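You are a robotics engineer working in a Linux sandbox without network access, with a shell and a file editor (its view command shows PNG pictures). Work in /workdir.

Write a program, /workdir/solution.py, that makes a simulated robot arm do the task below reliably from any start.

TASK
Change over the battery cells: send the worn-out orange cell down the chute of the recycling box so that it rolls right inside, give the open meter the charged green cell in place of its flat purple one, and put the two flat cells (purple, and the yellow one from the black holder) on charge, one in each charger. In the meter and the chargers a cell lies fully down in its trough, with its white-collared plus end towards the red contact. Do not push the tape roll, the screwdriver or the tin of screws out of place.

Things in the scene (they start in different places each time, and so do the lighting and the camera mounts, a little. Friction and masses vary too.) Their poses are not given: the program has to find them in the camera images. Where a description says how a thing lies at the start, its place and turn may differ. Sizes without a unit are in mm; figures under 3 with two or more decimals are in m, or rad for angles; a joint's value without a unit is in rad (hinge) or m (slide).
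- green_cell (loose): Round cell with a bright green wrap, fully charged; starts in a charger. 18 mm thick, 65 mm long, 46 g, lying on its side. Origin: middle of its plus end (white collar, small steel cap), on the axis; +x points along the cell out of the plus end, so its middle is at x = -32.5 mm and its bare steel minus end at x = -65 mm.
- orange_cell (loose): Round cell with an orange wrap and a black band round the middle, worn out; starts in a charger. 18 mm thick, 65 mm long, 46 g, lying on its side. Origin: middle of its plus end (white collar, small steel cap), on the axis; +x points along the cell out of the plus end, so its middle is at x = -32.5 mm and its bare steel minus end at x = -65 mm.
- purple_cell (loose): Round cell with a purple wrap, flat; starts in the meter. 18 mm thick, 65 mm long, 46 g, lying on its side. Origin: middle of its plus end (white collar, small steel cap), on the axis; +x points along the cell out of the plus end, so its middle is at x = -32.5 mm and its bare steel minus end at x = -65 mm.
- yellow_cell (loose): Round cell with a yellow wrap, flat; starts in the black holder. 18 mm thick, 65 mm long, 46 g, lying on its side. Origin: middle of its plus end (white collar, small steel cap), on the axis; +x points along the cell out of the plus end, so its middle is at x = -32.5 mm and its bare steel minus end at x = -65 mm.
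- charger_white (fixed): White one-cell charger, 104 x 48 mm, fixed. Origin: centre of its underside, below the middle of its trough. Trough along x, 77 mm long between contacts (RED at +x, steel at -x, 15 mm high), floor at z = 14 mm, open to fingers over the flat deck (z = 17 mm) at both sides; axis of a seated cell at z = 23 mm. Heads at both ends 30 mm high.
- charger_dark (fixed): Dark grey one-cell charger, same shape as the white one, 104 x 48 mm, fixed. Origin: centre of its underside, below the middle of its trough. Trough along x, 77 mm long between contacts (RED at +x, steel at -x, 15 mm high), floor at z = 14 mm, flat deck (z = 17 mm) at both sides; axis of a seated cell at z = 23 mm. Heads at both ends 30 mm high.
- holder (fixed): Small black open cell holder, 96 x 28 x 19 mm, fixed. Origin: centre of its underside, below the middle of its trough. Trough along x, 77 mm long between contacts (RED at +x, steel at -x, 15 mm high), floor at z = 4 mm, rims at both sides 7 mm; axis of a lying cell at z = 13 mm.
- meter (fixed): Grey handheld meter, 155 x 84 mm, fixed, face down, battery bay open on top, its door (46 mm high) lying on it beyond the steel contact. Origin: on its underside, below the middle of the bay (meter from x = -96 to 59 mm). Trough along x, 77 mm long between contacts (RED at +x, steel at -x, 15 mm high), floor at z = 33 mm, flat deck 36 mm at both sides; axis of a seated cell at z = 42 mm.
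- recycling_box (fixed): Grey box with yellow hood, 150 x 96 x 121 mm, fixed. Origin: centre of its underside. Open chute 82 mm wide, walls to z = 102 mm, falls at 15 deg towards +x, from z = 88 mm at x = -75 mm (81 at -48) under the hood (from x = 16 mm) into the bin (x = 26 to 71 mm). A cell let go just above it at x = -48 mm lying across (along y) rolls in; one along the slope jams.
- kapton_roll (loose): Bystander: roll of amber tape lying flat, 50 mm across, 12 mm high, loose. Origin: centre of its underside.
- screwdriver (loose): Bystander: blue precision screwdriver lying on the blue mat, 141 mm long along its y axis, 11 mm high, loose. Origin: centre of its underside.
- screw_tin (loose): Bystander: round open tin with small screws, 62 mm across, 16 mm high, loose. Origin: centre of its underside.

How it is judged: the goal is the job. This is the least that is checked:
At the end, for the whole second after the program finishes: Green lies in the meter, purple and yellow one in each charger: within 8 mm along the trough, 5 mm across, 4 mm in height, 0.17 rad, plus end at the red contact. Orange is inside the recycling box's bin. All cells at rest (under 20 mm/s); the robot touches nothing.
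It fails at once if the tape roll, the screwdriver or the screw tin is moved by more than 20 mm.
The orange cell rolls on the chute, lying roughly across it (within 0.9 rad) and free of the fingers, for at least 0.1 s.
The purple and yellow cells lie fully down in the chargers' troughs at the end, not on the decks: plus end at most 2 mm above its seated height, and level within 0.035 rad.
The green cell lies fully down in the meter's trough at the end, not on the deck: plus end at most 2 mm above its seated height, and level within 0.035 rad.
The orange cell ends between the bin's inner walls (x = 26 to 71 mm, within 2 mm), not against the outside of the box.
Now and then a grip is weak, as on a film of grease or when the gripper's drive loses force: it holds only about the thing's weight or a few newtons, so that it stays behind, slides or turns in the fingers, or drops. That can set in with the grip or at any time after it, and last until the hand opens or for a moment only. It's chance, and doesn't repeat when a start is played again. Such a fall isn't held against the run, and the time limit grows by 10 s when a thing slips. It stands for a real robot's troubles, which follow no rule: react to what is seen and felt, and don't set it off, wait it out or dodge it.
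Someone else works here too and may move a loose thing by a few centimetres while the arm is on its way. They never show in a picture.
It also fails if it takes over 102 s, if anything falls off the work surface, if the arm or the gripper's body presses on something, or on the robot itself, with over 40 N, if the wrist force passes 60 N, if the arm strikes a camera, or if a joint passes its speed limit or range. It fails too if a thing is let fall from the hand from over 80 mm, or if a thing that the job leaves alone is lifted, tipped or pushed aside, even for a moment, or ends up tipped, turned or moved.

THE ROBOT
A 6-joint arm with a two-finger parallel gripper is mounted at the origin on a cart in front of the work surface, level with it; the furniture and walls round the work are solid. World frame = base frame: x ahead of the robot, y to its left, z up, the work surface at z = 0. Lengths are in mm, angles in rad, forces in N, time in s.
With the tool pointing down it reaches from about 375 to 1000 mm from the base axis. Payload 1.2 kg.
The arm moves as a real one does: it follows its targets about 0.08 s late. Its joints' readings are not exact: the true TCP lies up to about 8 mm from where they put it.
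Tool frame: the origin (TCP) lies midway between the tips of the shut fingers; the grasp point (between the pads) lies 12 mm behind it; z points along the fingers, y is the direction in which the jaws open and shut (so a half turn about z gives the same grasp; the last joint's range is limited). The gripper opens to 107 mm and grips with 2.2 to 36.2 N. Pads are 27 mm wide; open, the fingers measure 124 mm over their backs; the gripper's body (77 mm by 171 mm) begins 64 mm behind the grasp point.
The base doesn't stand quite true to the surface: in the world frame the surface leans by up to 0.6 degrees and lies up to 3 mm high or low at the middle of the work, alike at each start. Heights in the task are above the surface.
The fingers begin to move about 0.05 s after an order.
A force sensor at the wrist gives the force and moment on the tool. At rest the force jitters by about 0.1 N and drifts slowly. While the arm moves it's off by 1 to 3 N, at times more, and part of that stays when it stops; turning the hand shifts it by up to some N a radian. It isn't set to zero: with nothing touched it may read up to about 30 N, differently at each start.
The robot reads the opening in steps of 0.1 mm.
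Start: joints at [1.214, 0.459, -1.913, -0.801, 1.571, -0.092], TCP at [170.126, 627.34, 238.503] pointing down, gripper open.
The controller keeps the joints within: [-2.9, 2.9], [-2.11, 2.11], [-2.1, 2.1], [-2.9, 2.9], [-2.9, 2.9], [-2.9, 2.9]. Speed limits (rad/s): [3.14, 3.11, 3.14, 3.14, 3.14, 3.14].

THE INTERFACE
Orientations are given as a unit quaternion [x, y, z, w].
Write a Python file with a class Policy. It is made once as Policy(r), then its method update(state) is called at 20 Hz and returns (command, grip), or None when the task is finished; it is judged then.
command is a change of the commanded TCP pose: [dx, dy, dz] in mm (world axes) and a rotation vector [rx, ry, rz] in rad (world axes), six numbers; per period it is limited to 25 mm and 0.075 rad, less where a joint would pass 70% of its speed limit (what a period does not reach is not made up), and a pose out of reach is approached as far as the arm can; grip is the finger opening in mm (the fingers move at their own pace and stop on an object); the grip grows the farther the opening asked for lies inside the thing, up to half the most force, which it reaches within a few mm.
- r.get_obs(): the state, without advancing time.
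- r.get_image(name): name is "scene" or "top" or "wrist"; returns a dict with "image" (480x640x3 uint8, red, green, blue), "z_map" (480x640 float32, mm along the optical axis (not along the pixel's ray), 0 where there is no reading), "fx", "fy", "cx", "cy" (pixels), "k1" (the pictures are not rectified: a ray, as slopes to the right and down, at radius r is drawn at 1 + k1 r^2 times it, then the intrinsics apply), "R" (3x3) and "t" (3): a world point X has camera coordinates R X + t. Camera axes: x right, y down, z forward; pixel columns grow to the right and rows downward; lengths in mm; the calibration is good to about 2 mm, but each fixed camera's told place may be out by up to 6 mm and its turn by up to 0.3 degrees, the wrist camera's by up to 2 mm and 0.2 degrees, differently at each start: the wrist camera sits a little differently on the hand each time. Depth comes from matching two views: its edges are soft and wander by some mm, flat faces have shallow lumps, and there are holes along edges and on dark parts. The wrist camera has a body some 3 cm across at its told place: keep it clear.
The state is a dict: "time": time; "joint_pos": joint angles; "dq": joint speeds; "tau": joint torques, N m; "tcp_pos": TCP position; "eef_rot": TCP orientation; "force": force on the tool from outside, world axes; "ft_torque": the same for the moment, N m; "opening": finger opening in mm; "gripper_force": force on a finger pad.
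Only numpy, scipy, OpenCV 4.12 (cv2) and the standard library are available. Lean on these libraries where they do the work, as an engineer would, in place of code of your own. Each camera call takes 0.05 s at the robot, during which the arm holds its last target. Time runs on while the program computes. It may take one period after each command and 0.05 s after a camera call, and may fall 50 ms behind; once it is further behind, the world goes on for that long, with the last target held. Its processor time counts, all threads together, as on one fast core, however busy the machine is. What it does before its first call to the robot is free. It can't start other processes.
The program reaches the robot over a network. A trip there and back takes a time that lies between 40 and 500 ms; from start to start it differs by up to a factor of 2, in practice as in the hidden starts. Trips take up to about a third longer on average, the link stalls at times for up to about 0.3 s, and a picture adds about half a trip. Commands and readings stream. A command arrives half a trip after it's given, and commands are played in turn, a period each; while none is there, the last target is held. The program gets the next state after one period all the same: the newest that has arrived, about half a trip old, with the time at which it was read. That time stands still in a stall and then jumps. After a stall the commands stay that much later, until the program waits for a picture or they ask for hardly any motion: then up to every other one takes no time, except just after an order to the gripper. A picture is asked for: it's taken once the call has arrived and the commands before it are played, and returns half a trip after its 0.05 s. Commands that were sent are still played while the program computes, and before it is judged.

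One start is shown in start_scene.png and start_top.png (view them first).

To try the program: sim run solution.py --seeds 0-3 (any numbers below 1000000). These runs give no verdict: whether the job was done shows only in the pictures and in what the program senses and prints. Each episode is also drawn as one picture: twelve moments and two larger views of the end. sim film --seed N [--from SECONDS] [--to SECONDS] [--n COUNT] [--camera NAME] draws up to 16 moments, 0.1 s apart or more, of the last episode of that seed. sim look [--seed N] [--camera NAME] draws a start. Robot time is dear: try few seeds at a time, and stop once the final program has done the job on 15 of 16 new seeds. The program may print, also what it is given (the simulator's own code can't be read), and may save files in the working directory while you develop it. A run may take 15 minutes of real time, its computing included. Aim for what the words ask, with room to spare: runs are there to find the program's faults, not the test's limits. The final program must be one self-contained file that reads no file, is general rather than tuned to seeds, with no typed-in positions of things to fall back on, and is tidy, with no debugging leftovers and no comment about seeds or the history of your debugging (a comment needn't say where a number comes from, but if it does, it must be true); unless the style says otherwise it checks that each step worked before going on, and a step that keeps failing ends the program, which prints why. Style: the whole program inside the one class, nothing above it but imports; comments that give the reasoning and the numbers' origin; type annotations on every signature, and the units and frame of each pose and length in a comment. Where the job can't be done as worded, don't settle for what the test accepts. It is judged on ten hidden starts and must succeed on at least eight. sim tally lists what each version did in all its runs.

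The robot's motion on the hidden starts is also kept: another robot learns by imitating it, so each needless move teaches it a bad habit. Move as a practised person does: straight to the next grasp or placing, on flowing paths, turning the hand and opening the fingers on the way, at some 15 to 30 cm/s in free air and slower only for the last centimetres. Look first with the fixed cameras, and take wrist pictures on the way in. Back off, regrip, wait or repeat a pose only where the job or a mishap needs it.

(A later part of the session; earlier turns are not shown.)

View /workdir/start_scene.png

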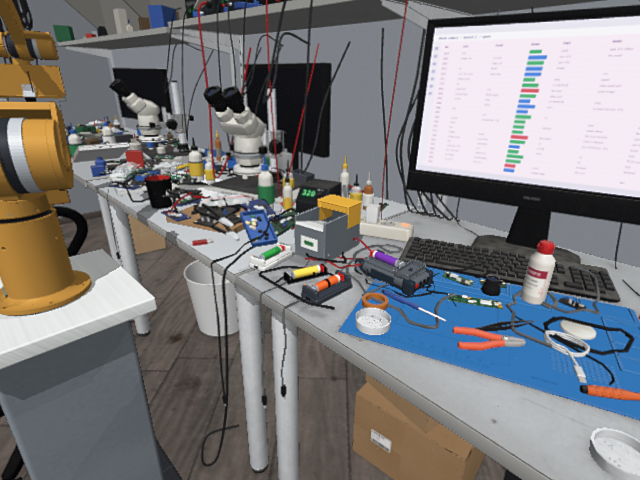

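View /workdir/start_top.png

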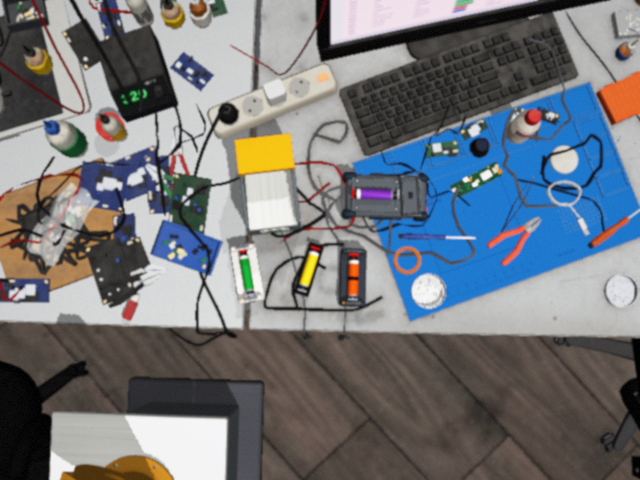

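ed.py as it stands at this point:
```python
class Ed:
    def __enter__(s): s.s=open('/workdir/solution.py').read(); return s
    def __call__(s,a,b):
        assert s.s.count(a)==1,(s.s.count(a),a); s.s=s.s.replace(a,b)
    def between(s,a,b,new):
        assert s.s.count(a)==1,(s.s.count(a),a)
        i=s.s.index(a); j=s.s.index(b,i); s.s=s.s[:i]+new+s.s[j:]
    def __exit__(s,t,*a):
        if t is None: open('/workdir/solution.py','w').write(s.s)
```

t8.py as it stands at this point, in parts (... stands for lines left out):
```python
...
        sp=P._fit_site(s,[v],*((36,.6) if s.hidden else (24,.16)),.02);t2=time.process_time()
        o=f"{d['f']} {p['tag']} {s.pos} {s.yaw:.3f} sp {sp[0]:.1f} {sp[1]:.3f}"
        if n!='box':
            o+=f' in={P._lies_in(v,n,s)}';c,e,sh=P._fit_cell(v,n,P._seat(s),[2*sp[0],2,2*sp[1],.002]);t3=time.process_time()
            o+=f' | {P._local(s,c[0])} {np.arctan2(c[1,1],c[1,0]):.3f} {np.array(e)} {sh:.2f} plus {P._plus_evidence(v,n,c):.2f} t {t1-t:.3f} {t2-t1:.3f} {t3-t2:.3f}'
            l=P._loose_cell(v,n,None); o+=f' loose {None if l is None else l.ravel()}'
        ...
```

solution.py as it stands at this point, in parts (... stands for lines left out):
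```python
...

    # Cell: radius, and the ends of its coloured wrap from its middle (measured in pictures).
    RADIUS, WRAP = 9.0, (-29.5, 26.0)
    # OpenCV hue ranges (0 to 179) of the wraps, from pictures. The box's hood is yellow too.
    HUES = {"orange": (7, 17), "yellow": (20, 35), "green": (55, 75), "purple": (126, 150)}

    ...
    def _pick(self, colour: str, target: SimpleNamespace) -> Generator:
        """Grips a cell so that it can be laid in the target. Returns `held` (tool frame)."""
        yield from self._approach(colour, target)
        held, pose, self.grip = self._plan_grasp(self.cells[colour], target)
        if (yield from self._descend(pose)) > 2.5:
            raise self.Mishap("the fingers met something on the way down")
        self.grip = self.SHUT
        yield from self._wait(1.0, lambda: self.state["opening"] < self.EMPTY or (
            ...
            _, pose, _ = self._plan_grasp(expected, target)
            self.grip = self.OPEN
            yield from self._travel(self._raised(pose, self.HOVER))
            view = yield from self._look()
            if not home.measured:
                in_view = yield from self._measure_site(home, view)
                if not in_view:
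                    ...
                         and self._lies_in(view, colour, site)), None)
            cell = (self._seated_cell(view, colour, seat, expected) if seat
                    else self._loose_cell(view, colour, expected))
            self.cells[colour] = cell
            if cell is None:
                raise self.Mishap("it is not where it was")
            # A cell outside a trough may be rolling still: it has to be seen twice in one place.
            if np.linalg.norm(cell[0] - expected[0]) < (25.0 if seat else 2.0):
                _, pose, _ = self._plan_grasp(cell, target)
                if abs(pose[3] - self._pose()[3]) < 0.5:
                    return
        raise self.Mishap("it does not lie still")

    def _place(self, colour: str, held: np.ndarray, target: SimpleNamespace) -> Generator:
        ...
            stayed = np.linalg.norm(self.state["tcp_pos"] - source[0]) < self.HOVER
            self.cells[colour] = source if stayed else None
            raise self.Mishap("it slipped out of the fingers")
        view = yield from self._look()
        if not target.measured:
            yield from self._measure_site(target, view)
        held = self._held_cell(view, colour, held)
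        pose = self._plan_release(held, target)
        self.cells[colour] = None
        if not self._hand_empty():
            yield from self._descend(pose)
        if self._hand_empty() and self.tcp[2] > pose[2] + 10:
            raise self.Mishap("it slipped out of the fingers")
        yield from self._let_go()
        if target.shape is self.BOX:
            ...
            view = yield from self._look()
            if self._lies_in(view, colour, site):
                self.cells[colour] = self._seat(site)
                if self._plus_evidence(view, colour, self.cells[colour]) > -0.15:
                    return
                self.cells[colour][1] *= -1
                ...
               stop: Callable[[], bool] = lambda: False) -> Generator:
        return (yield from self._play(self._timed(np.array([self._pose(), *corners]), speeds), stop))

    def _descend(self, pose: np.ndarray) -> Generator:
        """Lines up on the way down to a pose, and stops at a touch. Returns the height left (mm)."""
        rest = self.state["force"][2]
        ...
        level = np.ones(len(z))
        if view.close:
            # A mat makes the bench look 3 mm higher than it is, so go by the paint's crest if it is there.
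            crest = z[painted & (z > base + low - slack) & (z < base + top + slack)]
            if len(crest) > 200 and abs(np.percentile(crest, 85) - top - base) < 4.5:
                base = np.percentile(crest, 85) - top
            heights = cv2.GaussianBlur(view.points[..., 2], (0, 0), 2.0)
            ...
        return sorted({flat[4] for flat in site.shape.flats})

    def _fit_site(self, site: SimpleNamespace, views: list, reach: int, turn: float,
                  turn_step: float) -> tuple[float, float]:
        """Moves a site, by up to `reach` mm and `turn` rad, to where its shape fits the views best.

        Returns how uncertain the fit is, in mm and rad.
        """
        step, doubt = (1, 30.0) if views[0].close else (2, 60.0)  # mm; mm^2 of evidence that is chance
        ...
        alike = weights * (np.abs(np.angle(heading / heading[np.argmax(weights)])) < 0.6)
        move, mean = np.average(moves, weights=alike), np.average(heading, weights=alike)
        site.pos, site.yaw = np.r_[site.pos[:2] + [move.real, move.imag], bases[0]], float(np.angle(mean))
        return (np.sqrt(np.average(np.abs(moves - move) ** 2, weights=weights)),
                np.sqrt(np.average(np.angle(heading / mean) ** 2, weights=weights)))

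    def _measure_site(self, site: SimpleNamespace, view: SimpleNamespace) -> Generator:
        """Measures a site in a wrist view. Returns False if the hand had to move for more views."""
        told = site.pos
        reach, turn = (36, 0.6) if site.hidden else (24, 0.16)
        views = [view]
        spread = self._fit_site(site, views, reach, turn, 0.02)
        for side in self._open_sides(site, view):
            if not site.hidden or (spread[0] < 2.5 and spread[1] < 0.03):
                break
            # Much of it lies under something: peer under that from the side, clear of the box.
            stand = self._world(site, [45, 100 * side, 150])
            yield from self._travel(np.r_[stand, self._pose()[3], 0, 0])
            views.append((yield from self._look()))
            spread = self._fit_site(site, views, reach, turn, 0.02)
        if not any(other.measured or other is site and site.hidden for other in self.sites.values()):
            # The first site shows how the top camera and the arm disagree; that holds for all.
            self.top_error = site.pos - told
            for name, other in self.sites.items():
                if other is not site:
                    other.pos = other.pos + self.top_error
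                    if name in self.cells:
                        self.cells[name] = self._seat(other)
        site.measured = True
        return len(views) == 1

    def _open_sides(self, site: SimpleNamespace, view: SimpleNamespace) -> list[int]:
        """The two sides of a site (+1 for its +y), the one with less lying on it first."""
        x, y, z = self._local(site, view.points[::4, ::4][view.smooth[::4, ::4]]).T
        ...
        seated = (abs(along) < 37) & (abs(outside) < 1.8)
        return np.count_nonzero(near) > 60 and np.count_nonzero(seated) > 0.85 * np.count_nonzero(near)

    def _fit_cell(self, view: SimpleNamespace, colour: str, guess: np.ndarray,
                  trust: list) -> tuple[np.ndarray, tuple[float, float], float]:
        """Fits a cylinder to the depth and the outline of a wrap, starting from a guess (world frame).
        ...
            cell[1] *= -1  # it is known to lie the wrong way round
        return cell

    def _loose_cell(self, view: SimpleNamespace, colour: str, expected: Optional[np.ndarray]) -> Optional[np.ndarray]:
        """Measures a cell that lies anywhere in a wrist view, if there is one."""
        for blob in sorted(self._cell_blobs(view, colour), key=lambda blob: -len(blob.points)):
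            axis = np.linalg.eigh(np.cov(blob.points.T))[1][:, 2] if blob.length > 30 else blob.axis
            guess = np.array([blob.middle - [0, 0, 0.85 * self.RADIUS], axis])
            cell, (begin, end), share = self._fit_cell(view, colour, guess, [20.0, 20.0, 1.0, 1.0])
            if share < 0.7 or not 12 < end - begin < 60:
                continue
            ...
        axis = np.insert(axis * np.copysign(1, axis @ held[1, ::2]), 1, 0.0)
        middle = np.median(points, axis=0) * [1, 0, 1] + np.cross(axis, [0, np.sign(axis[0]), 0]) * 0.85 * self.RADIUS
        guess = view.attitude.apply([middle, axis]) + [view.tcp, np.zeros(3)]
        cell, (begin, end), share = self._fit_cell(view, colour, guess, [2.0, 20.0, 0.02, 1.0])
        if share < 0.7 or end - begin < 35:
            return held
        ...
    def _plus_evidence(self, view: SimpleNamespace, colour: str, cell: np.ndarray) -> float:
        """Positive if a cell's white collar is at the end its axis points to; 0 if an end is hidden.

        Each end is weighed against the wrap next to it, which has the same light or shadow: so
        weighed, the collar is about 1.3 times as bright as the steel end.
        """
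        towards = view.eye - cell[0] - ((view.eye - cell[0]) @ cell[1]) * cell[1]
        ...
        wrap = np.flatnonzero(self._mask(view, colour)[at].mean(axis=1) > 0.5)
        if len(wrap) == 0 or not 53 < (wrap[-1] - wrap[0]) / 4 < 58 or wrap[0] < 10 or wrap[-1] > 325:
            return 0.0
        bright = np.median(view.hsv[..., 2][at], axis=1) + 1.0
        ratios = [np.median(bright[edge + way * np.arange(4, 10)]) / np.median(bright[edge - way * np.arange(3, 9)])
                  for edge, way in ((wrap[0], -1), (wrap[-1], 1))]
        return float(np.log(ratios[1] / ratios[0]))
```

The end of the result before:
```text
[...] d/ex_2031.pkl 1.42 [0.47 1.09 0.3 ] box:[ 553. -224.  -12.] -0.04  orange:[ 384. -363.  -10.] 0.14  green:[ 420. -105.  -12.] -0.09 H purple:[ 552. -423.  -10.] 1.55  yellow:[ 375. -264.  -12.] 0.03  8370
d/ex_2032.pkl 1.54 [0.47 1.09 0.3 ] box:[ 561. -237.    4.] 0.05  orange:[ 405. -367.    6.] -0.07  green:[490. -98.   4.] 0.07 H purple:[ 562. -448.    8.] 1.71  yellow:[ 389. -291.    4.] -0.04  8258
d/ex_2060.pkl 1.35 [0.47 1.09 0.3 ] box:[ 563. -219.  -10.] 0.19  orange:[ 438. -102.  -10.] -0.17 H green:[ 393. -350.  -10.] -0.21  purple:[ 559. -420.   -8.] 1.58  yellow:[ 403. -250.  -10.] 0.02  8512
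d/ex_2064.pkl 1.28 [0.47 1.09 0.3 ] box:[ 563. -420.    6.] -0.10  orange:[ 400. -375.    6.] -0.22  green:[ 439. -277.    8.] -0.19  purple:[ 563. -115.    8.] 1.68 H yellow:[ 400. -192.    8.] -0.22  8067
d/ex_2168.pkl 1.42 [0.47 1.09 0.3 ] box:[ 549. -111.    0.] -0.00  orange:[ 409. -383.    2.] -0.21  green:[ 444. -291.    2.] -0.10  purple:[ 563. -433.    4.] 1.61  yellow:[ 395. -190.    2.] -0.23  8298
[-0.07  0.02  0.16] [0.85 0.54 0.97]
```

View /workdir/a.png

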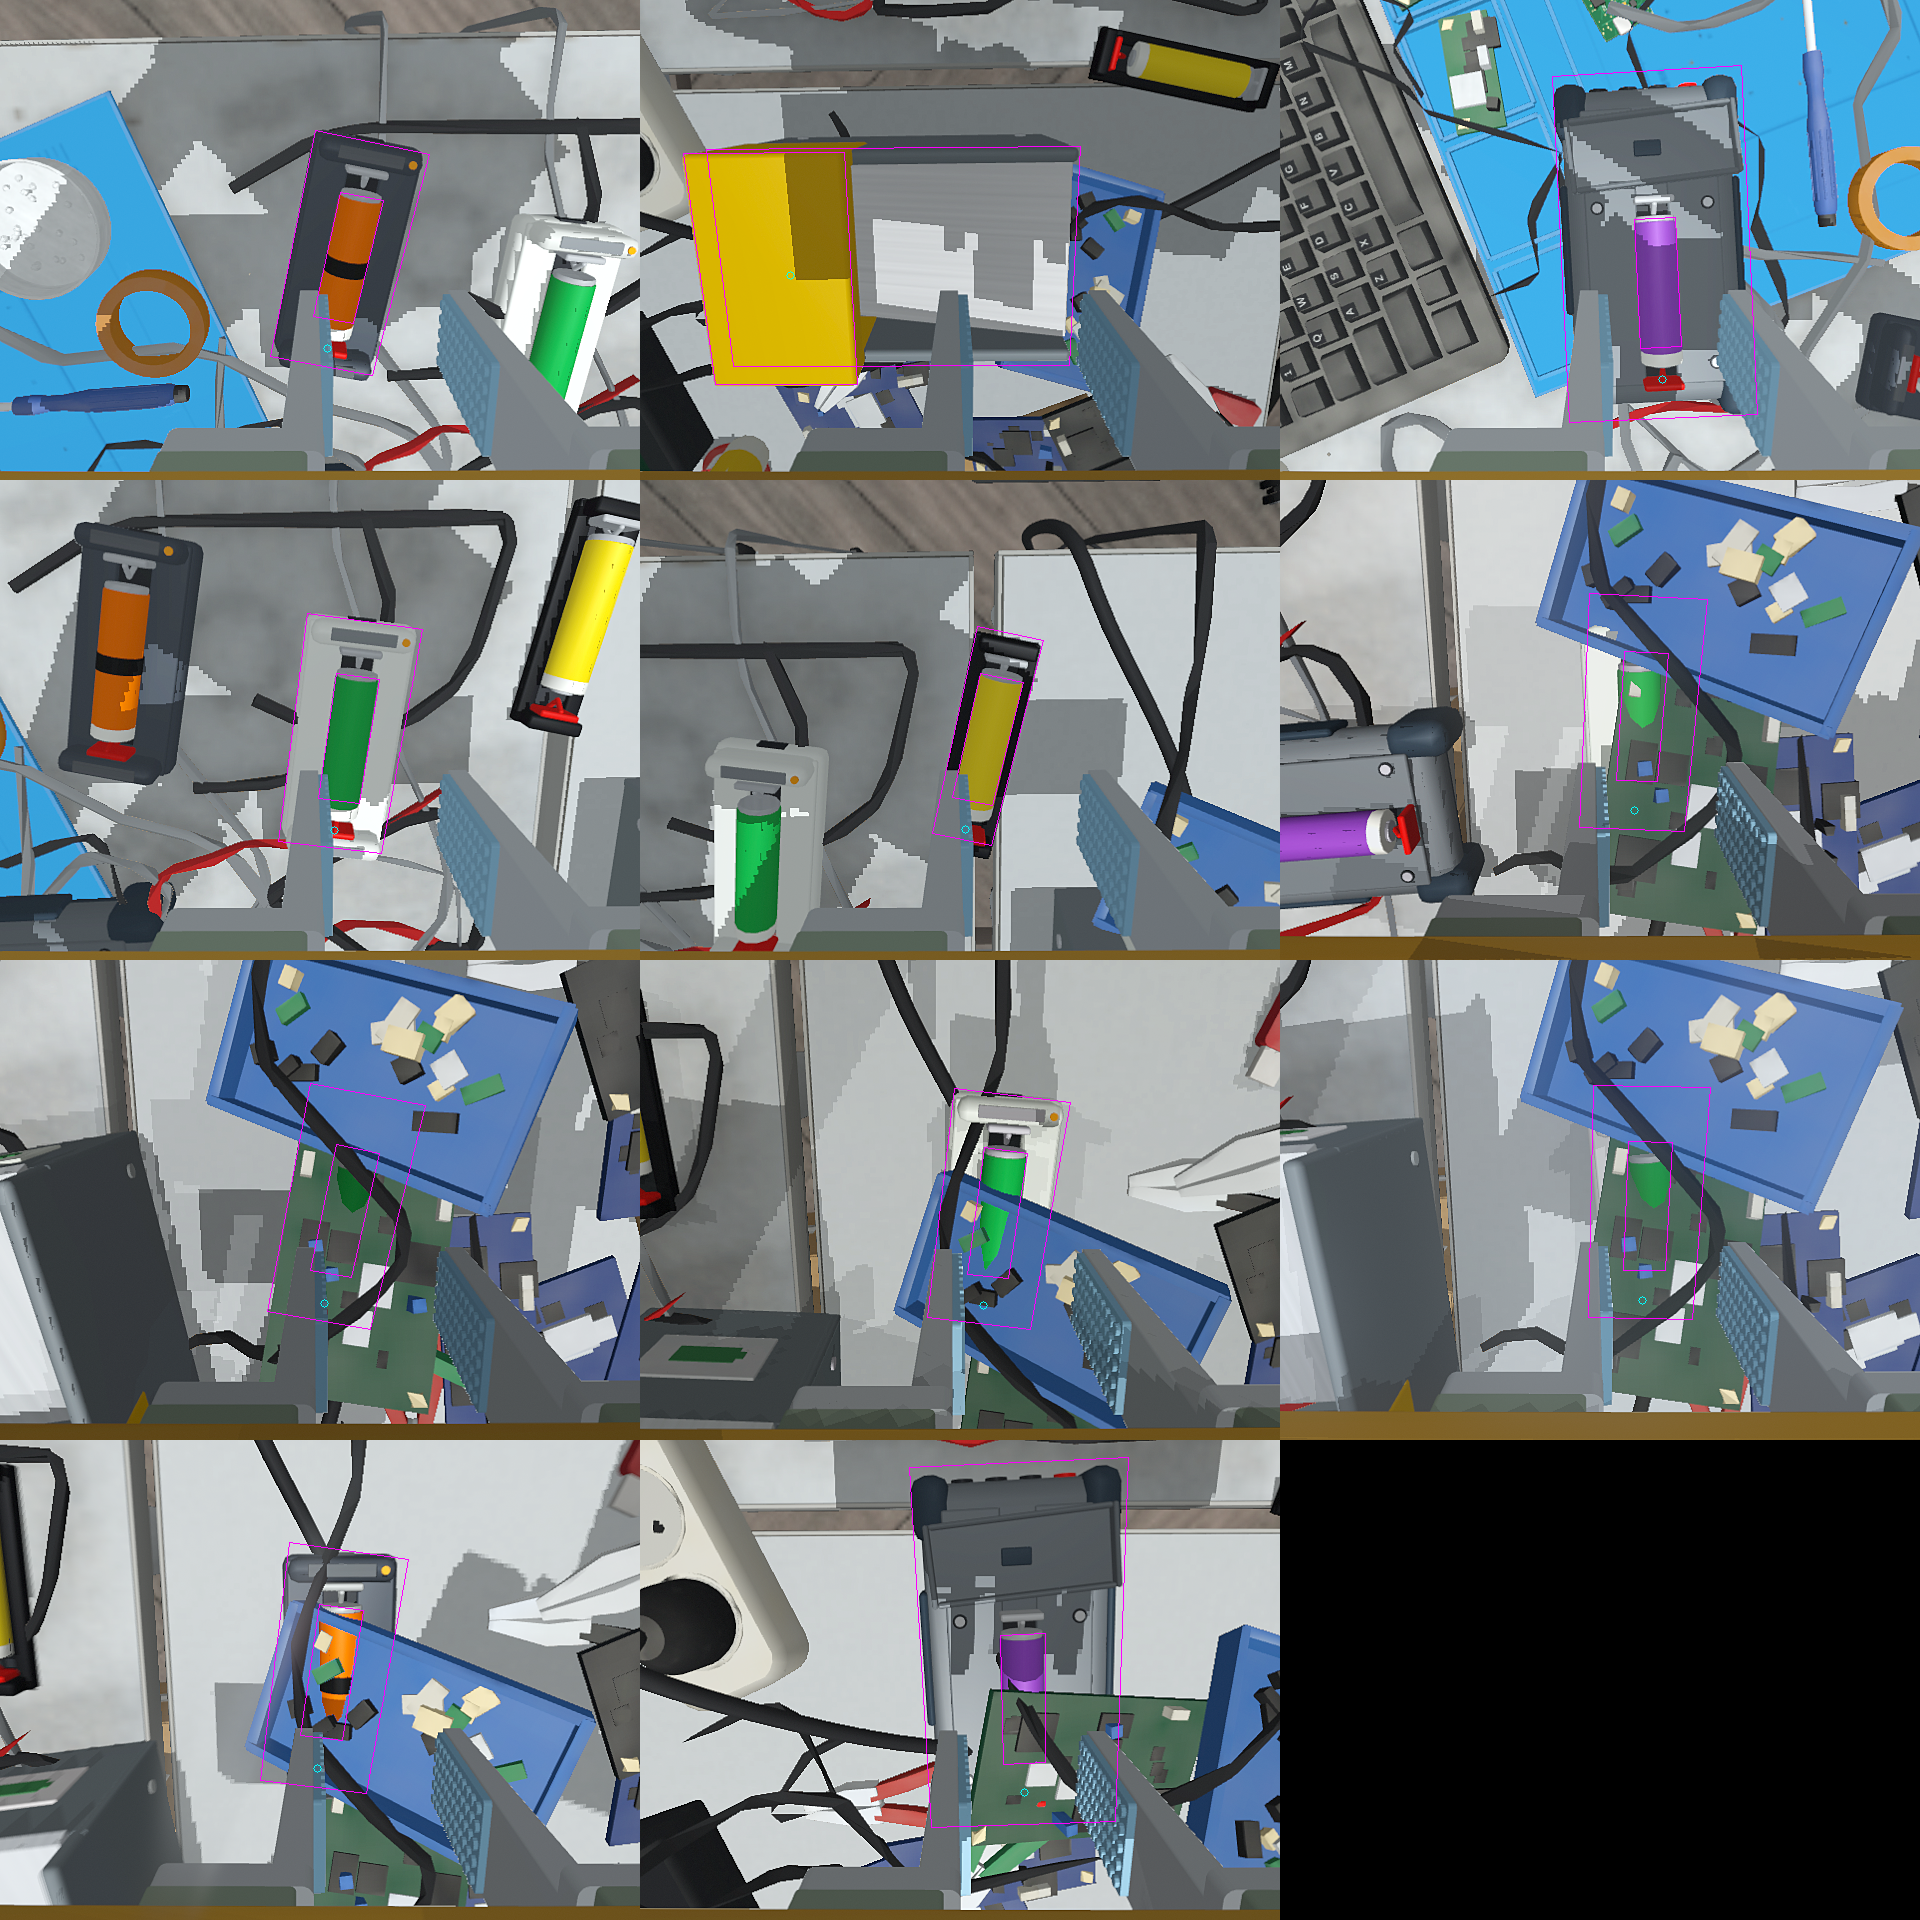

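```bash
cd /workdir; python3 - <<'E'
from ed import Ed
with Ed() as rep:
    rep("if len(crest) > 200 and abs(np.percentile(crest, 85) - top - base) < 4.5:","if len(crest) > 200 and -6.5 < np.percentile(crest, 85) - top - base < 2.0:")
    rep("crest = z[painted & (z > base + low - slack) &","crest = z[painted & (z > base + low - 2 * slack) &")
    rep("""                  turn_step: float) -> tuple[float, float]:
        \"\"\"Moves a site, by up to `reach` mm and `turn` rad, to where its shape fits the views best.

        Returns how uncertain the fit is, in mm and rad.""","""                  turn_step: float) -> None:
        \"\"\"Moves a site, by up to `reach` mm and `turn` rad, to where its shape fits the views best.

        The site's `spread` is set to how uncertain the fit is, in mm and rad.""")
    rep("""        return (np.sqrt(np.average(np.abs(moves - move) ** 2, weights=weights)),
                np.sqrt(""","""        site.spread = (np.sqrt(np.average(np.abs(moves - move) ** 2, weights=weights)),
                       np.sqrt(""")
    rep.between("    def _measure_site(","    def _open_sides(",'''    def _measure_site(self, site: SimpleNamespace, view: SimpleNamespace) -> Generator:
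        """Measures a site in a wrist view, and in more of them if need be. Returns the views."""
        told = site.pos
        reach, turn = (44, 0.6) if site.hidden else (24, 0.16)
        views = [view]
        self._fit_site(site, views, reach, turn, 0.04 if site.hidden else 0.02)
        for side in self._open_sides(site, view) if site.hidden else ():
            if site.spread[0] < 4.0:
                break
            # Most of it lies under something: peer under that from the side, clear of the box.
            yield from self._travel(np.r_[self._world(site, [45, 100 * side, 150]), self._pose()[3], 0, 0])
            views.append((yield from self._look()))
            self._fit_site(site, views, 24, 0.36, 0.03)
        site.measured = True
        if not site.hidden and not self.top_error.any():
            # The first clear site shows how the top camera and the arm disagree; that holds for all.
            self.top_error = site.pos - told
            for name, other in self.sites.items():
                if not other.measured:
                    other.pos = other.pos + self.top_error
                    if name in self.cells:
                        self.cells[name] = self._seat(other)
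        return views

''')
    rep.between("            view = yield from self._look()\n            if not home.measured:","            self.cells[colour] = cell\n",'''            views = [(yield from self._look())]
            if not home.measured:
                views = yield from self._measure_site(home, views[0])
            seat = next((site for site in self.sites.values() if site.measured and site.shape.axis
                         and any(self._lies_in(view, colour, site) for view in views)), None)
            cell = (self._seated_cell(views, colour, seat, expected) if seat
                    else self._loose_cell(views[0], colour, expected))
''')
    rep("""            if np.linalg.norm(cell[0] - expected[0]) < (25.0 if seat else 2.0):
                _, pose, _ = self._plan_grasp(cell, target)
                if abs(pose[3] - self._pose()[3]) < 0.5:
                    return
""","""            if seat or np.linalg.norm(cell[0] - expected[0]) < 2.0:
                return
""")
    rep("""        held, pose, self.grip = self._plan_grasp(self.cells[colour], target)
""","""        held, pose, self.grip = self._plan_grasp(self.cells[colour], target)
        yield from self._come_over(pose)
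""")
    rep("""        if not self._hand_empty():
            yield from self._descend(pose)
""","""        if not self._hand_empty():
            yield from self._come_over(pose)
            yield from self._descend(pose)
""")
    rep("""        held = self._held_cell(view, colour, held)
""","""        held = self._held_cell(view, colour, held)
        if self._plus_evidence(view, colour, view.attitude.apply(held) + [view.tcp, np.zeros(3)]) < self.REVERSED:
            held[1] *= -1
            home = self.sites[colour]
            if home.hidden and np.linalg.norm(source[0] - self._seat(home)[0]) < 7:
                home.yaw += np.pi  # the trough it came from faces the way the cell did
""")
    rep("self.cells[colour]) > -0.15:","self.cells[colour]) > self.REVERSED:")
    rep("""    # OpenCV hue ranges""","""    REVERSED = -0.25  # below this, _plus_evidence is sure: more than either of its cues is ever out
    # OpenCV hue ranges""")
    rep("""    def _descend(self""","""    def _come_over(self, pose: np.ndarray) -> Generator:
        \"\"\"Travels to above a pose, unless the hand is near enough to line up on its way down.\"\"\"
        off = pose - self._pose()
        if np.hypot(off[0], off[1]) > 30 or abs(off[3]) > 0.5:
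            yield from self._travel(self._raised(pose, self.HOVER))

    def _descend(self""")
    rep.between("    def _fit_cell(","    def _loose_cell(",'''    def _fit_cell(self, views: list, colour: str, guess: np.ndarray,
                  trust: list) -> tuple[np.ndarray, tuple[float, float], float]:
        """Fits a cylinder to the depth and the outline of a wrap, starting from a guess (world frame).

        `trust` is how far the guess may be out: across (mm), in height (mm), in yaw and in pitch.
        Returns the cell, not moved along itself; where the visible wrap begins and ends along
        it; and the share of the wrap's points that lie on the cylinder.
        """
        points, rays, eyes, on_rim = [], [], [], []
        for view in views:
            mask = self._mask(view, colour)
            along, outside = self._offsets(view.points[mask], guess)
            mask[mask] = (abs(along) < 48) & (outside < 25)
            inner = cv2.erode(mask.astype(np.uint8), np.ones((7, 7), np.uint8)) > 0
            points.append(view.points[inner & view.smooth])
            # The true outline is where the view drops away past the cell, not where something covers it.
            lowest = cv2.erode(view.points[..., 2].copy(), np.ones((11, 11), np.uint8))
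            rim = (cv2.erode(mask.astype(np.uint8), np.ones((3, 3), np.uint8)) == 0) & (lowest < guess[0, 2] - 1)
            rays.append(view.rays[mask])
            eyes.append(np.broadcast_to(view.eye, rays[-1].shape))
            on_rim.append(rim[mask])
        points, rays, eyes, on_rim = map(np.concatenate, (points, rays, eyes, on_rim))
        points = points[self._offsets(points, guess)[1] < 8]
        if len(points) < 40:
            return guess, (0.0, 0.0), 0.0
        points = points[::max(1, len(points) // 300)]
        across = np.cross([0, 0, 1], guess[1])
        across /= np.linalg.norm(across)
        up = np.cross(guess[1], across)
        outline = rays[on_rim], eyes[on_rim]

        def moved(change: np.ndarray) -> np.ndarray:
            axis = guess[1] + change[2] * across + change[3] * up
            return np.array([guess[0] + change[0] * across + change[1] * up, axis / np.linalg.norm(axis)])

        def ray_gaps(cell: np.ndarray, rays: np.ndarray, eyes: np.ndarray) -> np.ndarray:
            normals = np.cross(rays, cell[1])
            return abs((normals * (eyes - cell[0])).sum(axis=1)) / np.linalg.norm(normals, axis=1) - self.RADIUS

        def misfit(change: np.ndarray) -> np.ndarray:
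            # Outline pixels lie half a pixel, 0.2 mm, inside the edge. The guess counts 25 times,
            # because neighbouring pixels share their errors.
            cell = moved(change)
            return np.r_[self._offsets(points, cell)[1] / 0.8, (ray_gaps(cell, *outline) + 0.2) / 0.4,
                         np.tile(change / trust, 25)]

        change = np.zeros(4)
        for scale in (4.0, 1.0):
            change = least_squares(misfit, change, loss="cauchy", f_scale=scale, x_scale=[1, 1, 0.05, 0.05],
                                   ftol=1e-3, max_nfev=12).x
        cell = moved(change)
        # The wrap's ends: where the rays of its pixels strike the cylinder.
        strikes = ray_gaps(cell, rays, eyes) < -2
        if np.count_nonzero(strikes) < 40:
            return guess, (0.0, 0.0), 0.0
        rays, eyes = rays[strikes], eyes[strikes] - cell[0]
        flatten = np.eye(3) - np.outer(cell[1], cell[1])
        a, b, c = (((u @ flatten) * v).sum(axis=1) for u, v in ((rays, rays), (rays, eyes), (eyes, eyes)))
        depth = (-b - np.sqrt(b ** 2 - a * (c - self.RADIUS ** 2))) / a
        ends = np.percentile((eyes + rays * depth[:, None]) @ cell[1], [0.3, 99.7])
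        return cell, (ends[0], ends[1]), float(np.mean(abs(self._offsets(points, cell)[1]) < 1.5))

    def _seated_cell(self, views: list, colour: str, site: SimpleNamespace, expected: np.ndarray) -> np.ndarray:
        """Measures a cell in its trough. Its outline is sharper than the site's, so it corrects that."""
        trust = [1 + 2 * site.spread[0], 2.0, 0.02 + 1.5 * site.spread[1], 0.002]
        cell, (begin, end), _ = self._fit_cell(views, colour, self._seat(site), trust)
        site.pos, site.yaw = cell[0] - [0, 0, site.shape.axis], float(np.arctan2(cell[1, 1], cell[1, 0]))
        cell = self._seat(site)
        if end - begin > 52:
            cell[0] += cell[1] * (begin + end - sum(self.WRAP)) / 2
        elif end > begin:
            # Partly covered. The wrap truly begins where the view drops off just before it.
            before = cell[0] + cell[1] * (begin - 5.5) + [0, 0, self.RADIUS]
            if any(view.points[self._pixels(view, before)][2] < before[2] - 2 for view in views):
                cell[0] += cell[1] * (begin - self.WRAP[0])
                if site.spread[0] > 2.0:
                    site.pos = cell[0] - [0, 0, site.shape.axis]
        if site is not self.sites[colour] and cell[1] @ expected[1] < 0:
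            cell[1] *= -1  # it is known to lie the wrong way round
        return cell

''')
    rep("self._fit_cell(view, colour, guess, [20.0","self._fit_cell([view], colour, guess, [20.0")
    rep("self._fit_cell(view, colour, guess, [2.0","self._fit_cell([view], colour, guess, [2.0")
    rep("""        Each end is weighed against the wrap next to it, which has the same light or shadow: so
        weighed, the collar is about 1.3 times as bright as the steel end.""","""        There are two cues, each worth about 0.25. Weighed against the wrap next to it, which has
        the same light or shadow, the collar is 1.3 times as bright as the steel end; and the
        steel is 5 % bluer.""")
    rep.between("        bright = np.median(view.hsv[..., 2][at]","        return float(np.log(ratios[1] / ratios[0]))\n",'''        rgb = np.log(np.median(view.shot["image"][at], axis=1) + 1.0)
        ends, wraps = (np.array([np.median(rgb[edge + way * steps], axis=0)
                                 for edge, way in ((wrap[0], -1), (wrap[-1], 1))])
                       for steps in (np.arange(5, 11), -np.arange(3, 9)))
        cues = np.column_stack([ends.max(axis=1) - wraps.max(axis=1), 5 * (ends[:, 1] - ends[:, 2])])
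''')
    rep("return float(np.log(ratios[1] / ratios[0]))","return float(np.clip(cues[1] - cues[0], -0.25, 0.25).sum())")
E
sed -i 's/sp=P._fit_site(s,\[v\],\(.*\),.02);/P._fit_site(s,[v],\1,.02);sp=s.spread;/; s/P._fit_cell(v,/P._fit_cell([v],/' t8.py; OMP_NUM_THREADS=1 python3 t8.py | grep -E "1962|held" | cut -c1-150
cat > dev.py <<'E'
import sys,os,pickle,time,numpy as np
sys.path.insert(0,'/workdir')
import solution
np.set_printoptions(suppress=True,precision=2,linewidth=200)
class Spy:
    def __init__(s,r): s.r=r; s.pics=[]
    def get_obs(s): return s.r.get_obs()
    def get_image(s,n):
        p=s.r.get_image(n); s.pics.append(dict(p,cam=n,obs=s.r.get_obs())); return p
class Policy(solution.Policy):
    def __init__(s,r):
        super().__init__(Spy(r)); s.log=[]
    def say(s,*a): print('%.1f'%s.state['time'],*a)
    def update(s,st):
        try: c=super().update(st)
        except Exception:
            import traceback; print(traceback.format_exc()); c=None
        s.log.append((st,s.tcp.copy(),s.grip))
        if c is None:
            pickle.dump((s.r.pics,s.log,s.sites),open('/workdir/d/run_%d.pkl'%os.getpid(),'wb')); print('pid',os.getpid(),'mount',s.mount_error,'top',s.top_error)
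        return c
    def _seated_cell(s,v,c,site,e):
        p,y=site.pos,site.yaw; o=super()._seated_cell(v,c,site,e); s.say('seated',c,o[0],'%.2f'%site.yaw,'d',site.pos-p,'%.2f'%(site.yaw-y),np.array(site.spread),'H'*site.hidden.__int__(),len(v)); return o
    def _loose_cell(s,*a):
        o=super()._loose_cell(*a); s.say('loose',a[1],None if o is None else o.ravel()); return o
    def _distant_cell(s,*a):
        o=super()._distant_cell(*a); s.say('distant',None if o is None else o.ravel()); return o
    def _held_cell(s,v,c,h):
        o=super()._held_cell(v,c,h); s.say('held',h.ravel(),'->',o.ravel(),'SAME'*(o is h)); return o
    def _plus_evidence(s,*a):
        o=super()._plus_evidence(*a)
        if o<.3: s.say('plus %.2f'%o)
        return o
    def _descend(s,p):
        f=s.state['force'].copy(); o=yield from super()._descend(p)
        if o>.1 or np.abs(p[4:]).max()>.01 or s._room(p[None],27)[0]<0 or s._arm_room(p[None])[0]<0: s.say('down',p,'left %.1f'%o,'dF',s.state['force']-f,'room',s._room(p[None],27),s._arm_room(p[None]))
        return o
    def _off_course(s):
        o=super()._off_course()
        if o: s.say('off',s.r.get_obs()['tcp_pos']-s.tcp)
        return o
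    def _check_trough(s,c,site):
        yield from super()._check_trough(c,site)
        k,e,sh=s._fit_cell([s.last],c,s._seat(site),[9,9,1,1]); s.say('placed',c,s._local(site,k[0])-[0,0,site.shape.axis],'yaw %.3f pitch %.3f'%(np.arctan2(k[1,1],k[1,0])-site.yaw,k[1,2]),np.array(e))
    def _shoot(s,c):
        s.last=super()._shoot(c); return s.last
E
sim run dev.py --seeds 0
```

```text
d/ex_1962.pkl orange150 [ 402.12 -385.81   -4.08] -0.220 sp 0.7 0.019 in=True | [ 0.   -0.3  22.97] -0.217 [-29.32  25.8 ] 1.00 plus 0.50 t 0.007 0.04
d/ex_1962.pkl orange55m [ 401.81 -385.57   -3.93] -0.230 sp 0.7 0.018 in=True | [ 0.   -0.3  22.99] -0.221 [-29.11  25.96] 1.00 plus -0.15 t 0.009 0.0
d/ex_1962.pkl orange55 [ 401.68 -385.65   -3.89] -0.228 sp 0.7 0.018 in=True | [ 0.   -0.18 22.96] -0.220 [-29.01  26.08] 1.00 plus 0.09 t 0.007 0.041
  held orangeheld [-4.6   0.04 -8.48 -1.   -0.    0.02] 0.02 0.3564864516305075
  held orangeup [-4.62 -0.01 -8.46 -1.   -0.    0.02] 0.027 0.45693752750386984
d/ex_1962.pkl hood150 [ 539.34 -111.69   -4.59] -0.019 sp 0.7 0.007
d/ex_1962.pkl purple150 [ 556.17 -435.13   -6.04] 1.606 sp 0.7 0.017 in=True | [-0.   -0.34 41.95] 1.604 [-28.54  26.64] 1.00 plus 0.44 t 0.007 0.073 
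d/ex_1962.pkl purple55m [ 556.21 -435.26   -5.93] 1.603 sp 0.7 0.015 in=True | [ 0.   -0.1  41.95] 1.605 [-28.49  26.72] 1.00 plus 0.43 t 0.009 0.117 
d/ex_1962.pkl purple55 [ 556.22 -435.4    -5.95] 1.596 sp 0.7 0.016 in=True | [-0.   -0.09 42.  ] 1.605 [-28.35  26.82] 1.00 plus 0.43 t 0.009 0.163 0
  held purpleheld [ 4.52 -0.19 -2.15 -0.97  0.   -0.26] 0.023 0.39359271639511206
  held purpleup [ 4.51 -0.16 -2.19 -0.97  0.   -0.26] 0.023 0.3957727400967288
d/ex_1962.pkl green150 [ 439.32 -293.03   -4.27] -0.150 sp 0.7 0.020 in=True | [-0.   -0.4  22.84] -0.148 [-29.15  25.81] 1.00 plus 0.50 t 0.008 0.028
d/ex_1962.pkl green55m [ 439.15 -293.05   -4.1 ] -0.167 sp 0.7 0.018 in=True | [ 0.  -0.3 23. ] -0.159 [-29.14  25.73] 1.00 plus 0.41 t 0.008 0.046 0.
d/ex_1962.pkl green55 [ 439.17 -293.03   -4.14] -0.157 sp 0.7 0.019 in=True | [-0.   -0.3  22.99] -0.158 [-29.24  25.78] 1.00 plus 0.39 t 0.008 0.046 
  held greenheld [-4.2  -0.11 -8.5  -1.   -0.    0.01] 0.023 0.46316808487213734
  held greenup [-4.21 -0.14 -8.49 -1.   -0.    0.01] 0.024 0.39338084248524563
d/ex_1962.pkl yellow150 [ 388.34 -193.1    -3.72] -0.232 sp 0.8 0.027 in=True | [-0.   -0.2  12.96] -0.224 [-29.72  25.43] 1.00 plus 0.46 t 0.008 0.03
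d/ex_1962.pkl yellow55m [ 387.87 -192.94   -3.57] -0.235 sp 0.8 0.024 in=True | [ 0.    0.06 13.06] -0.225 [-29.42  25.51] 1.00 plus -0.19 t 0.008 0.0
d/ex_1962.pkl yellow55 [ 387.89 -193.01   -3.48] -0.234 sp 0.8 0.025 in=True | [ 0.    0.13 13.01] -0.226 [-29.49  25.53] 1.00 plus 0.02 t 0.007 0.038
  held yellowheld [-4.71  0.05 -8.66 -1.   -0.    0.03] 0.025 0.0
  held yellowup [-4.76 -0.1  -8.69 -1.   -0.    0.03] 0.027 0.0
seed 0: ran (33.17 s, 0.68 s of it while the program computed)
  peaks (forces smoothed over 0.04 s; joint_speed as a share of its limit): {'wrist_N': 2.05, 'joint_speed': 0.45}
  printed:
    6.6 seated orange [ 401.22 -386.66   18.17] -0.22 d [-0.01 -0.05  0.03] 0.01 [0.65 0.02]  1
    10.0 held [ 0.   0.  -4.6 -1.   0.   0. ] -> [-0.18 -0.86 -2.56 -1.   -0.    0.  ] 
    13.9 seated purple [ 556.87 -435.24   35.66] 1.60 d [ 0.12  0.   -0.02] 0.00 [0.74 0.02]  1
    17.3 held [ 0.   0.  -4.6 -1.   0.   0. ] -> [ 0.32 -0.8  -4.81 -1.   -0.   -0.01] 
    18.7 placed purple [0.   0.18 0.14] yaw -0.000 pitch -0.006 [-29.55  25.8 ]
    19.9 seated green [ 438.64 -293.81   17.92] -0.15 d [-0.02 -0.15 -0.08] 0.01 [0.59 0.02]  1
    23.2 held [ 0.   0.  -4.6 -1.   0.   0. ] -> [-0.07 -0.8  -4.77 -1.   -0.    0.  ] 
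    24.6 placed green [-0.   -0.06  0.23] yaw -0.001 pitch 0.006 [-29.51  25.63]
    26.9 seated yellow [ 387.15 -193.6     8.64] -0.22 d [-0.01 -0.03 -0.01] -0.01 [0.74 0.02]  1
    29.4 held [ 0.   0.  -4.6 -1.   0.   0. ] -> [-0.01 -0.84 -4.7  -1.   -0.    0.01] 
    31.0 placed yellow [-0.    0.12  0.18] yaw 0.001 pitch -0.004 [-29.69  25.65]
    All four cells are in place after 31.8 s.
    pid 2381 mount [ 0.6  -0.58  0.84] top [-7.88 -3.38 -7.37]
seed 0 drawn, picture: /workdir/pics/film_25_0.png
1 run
```

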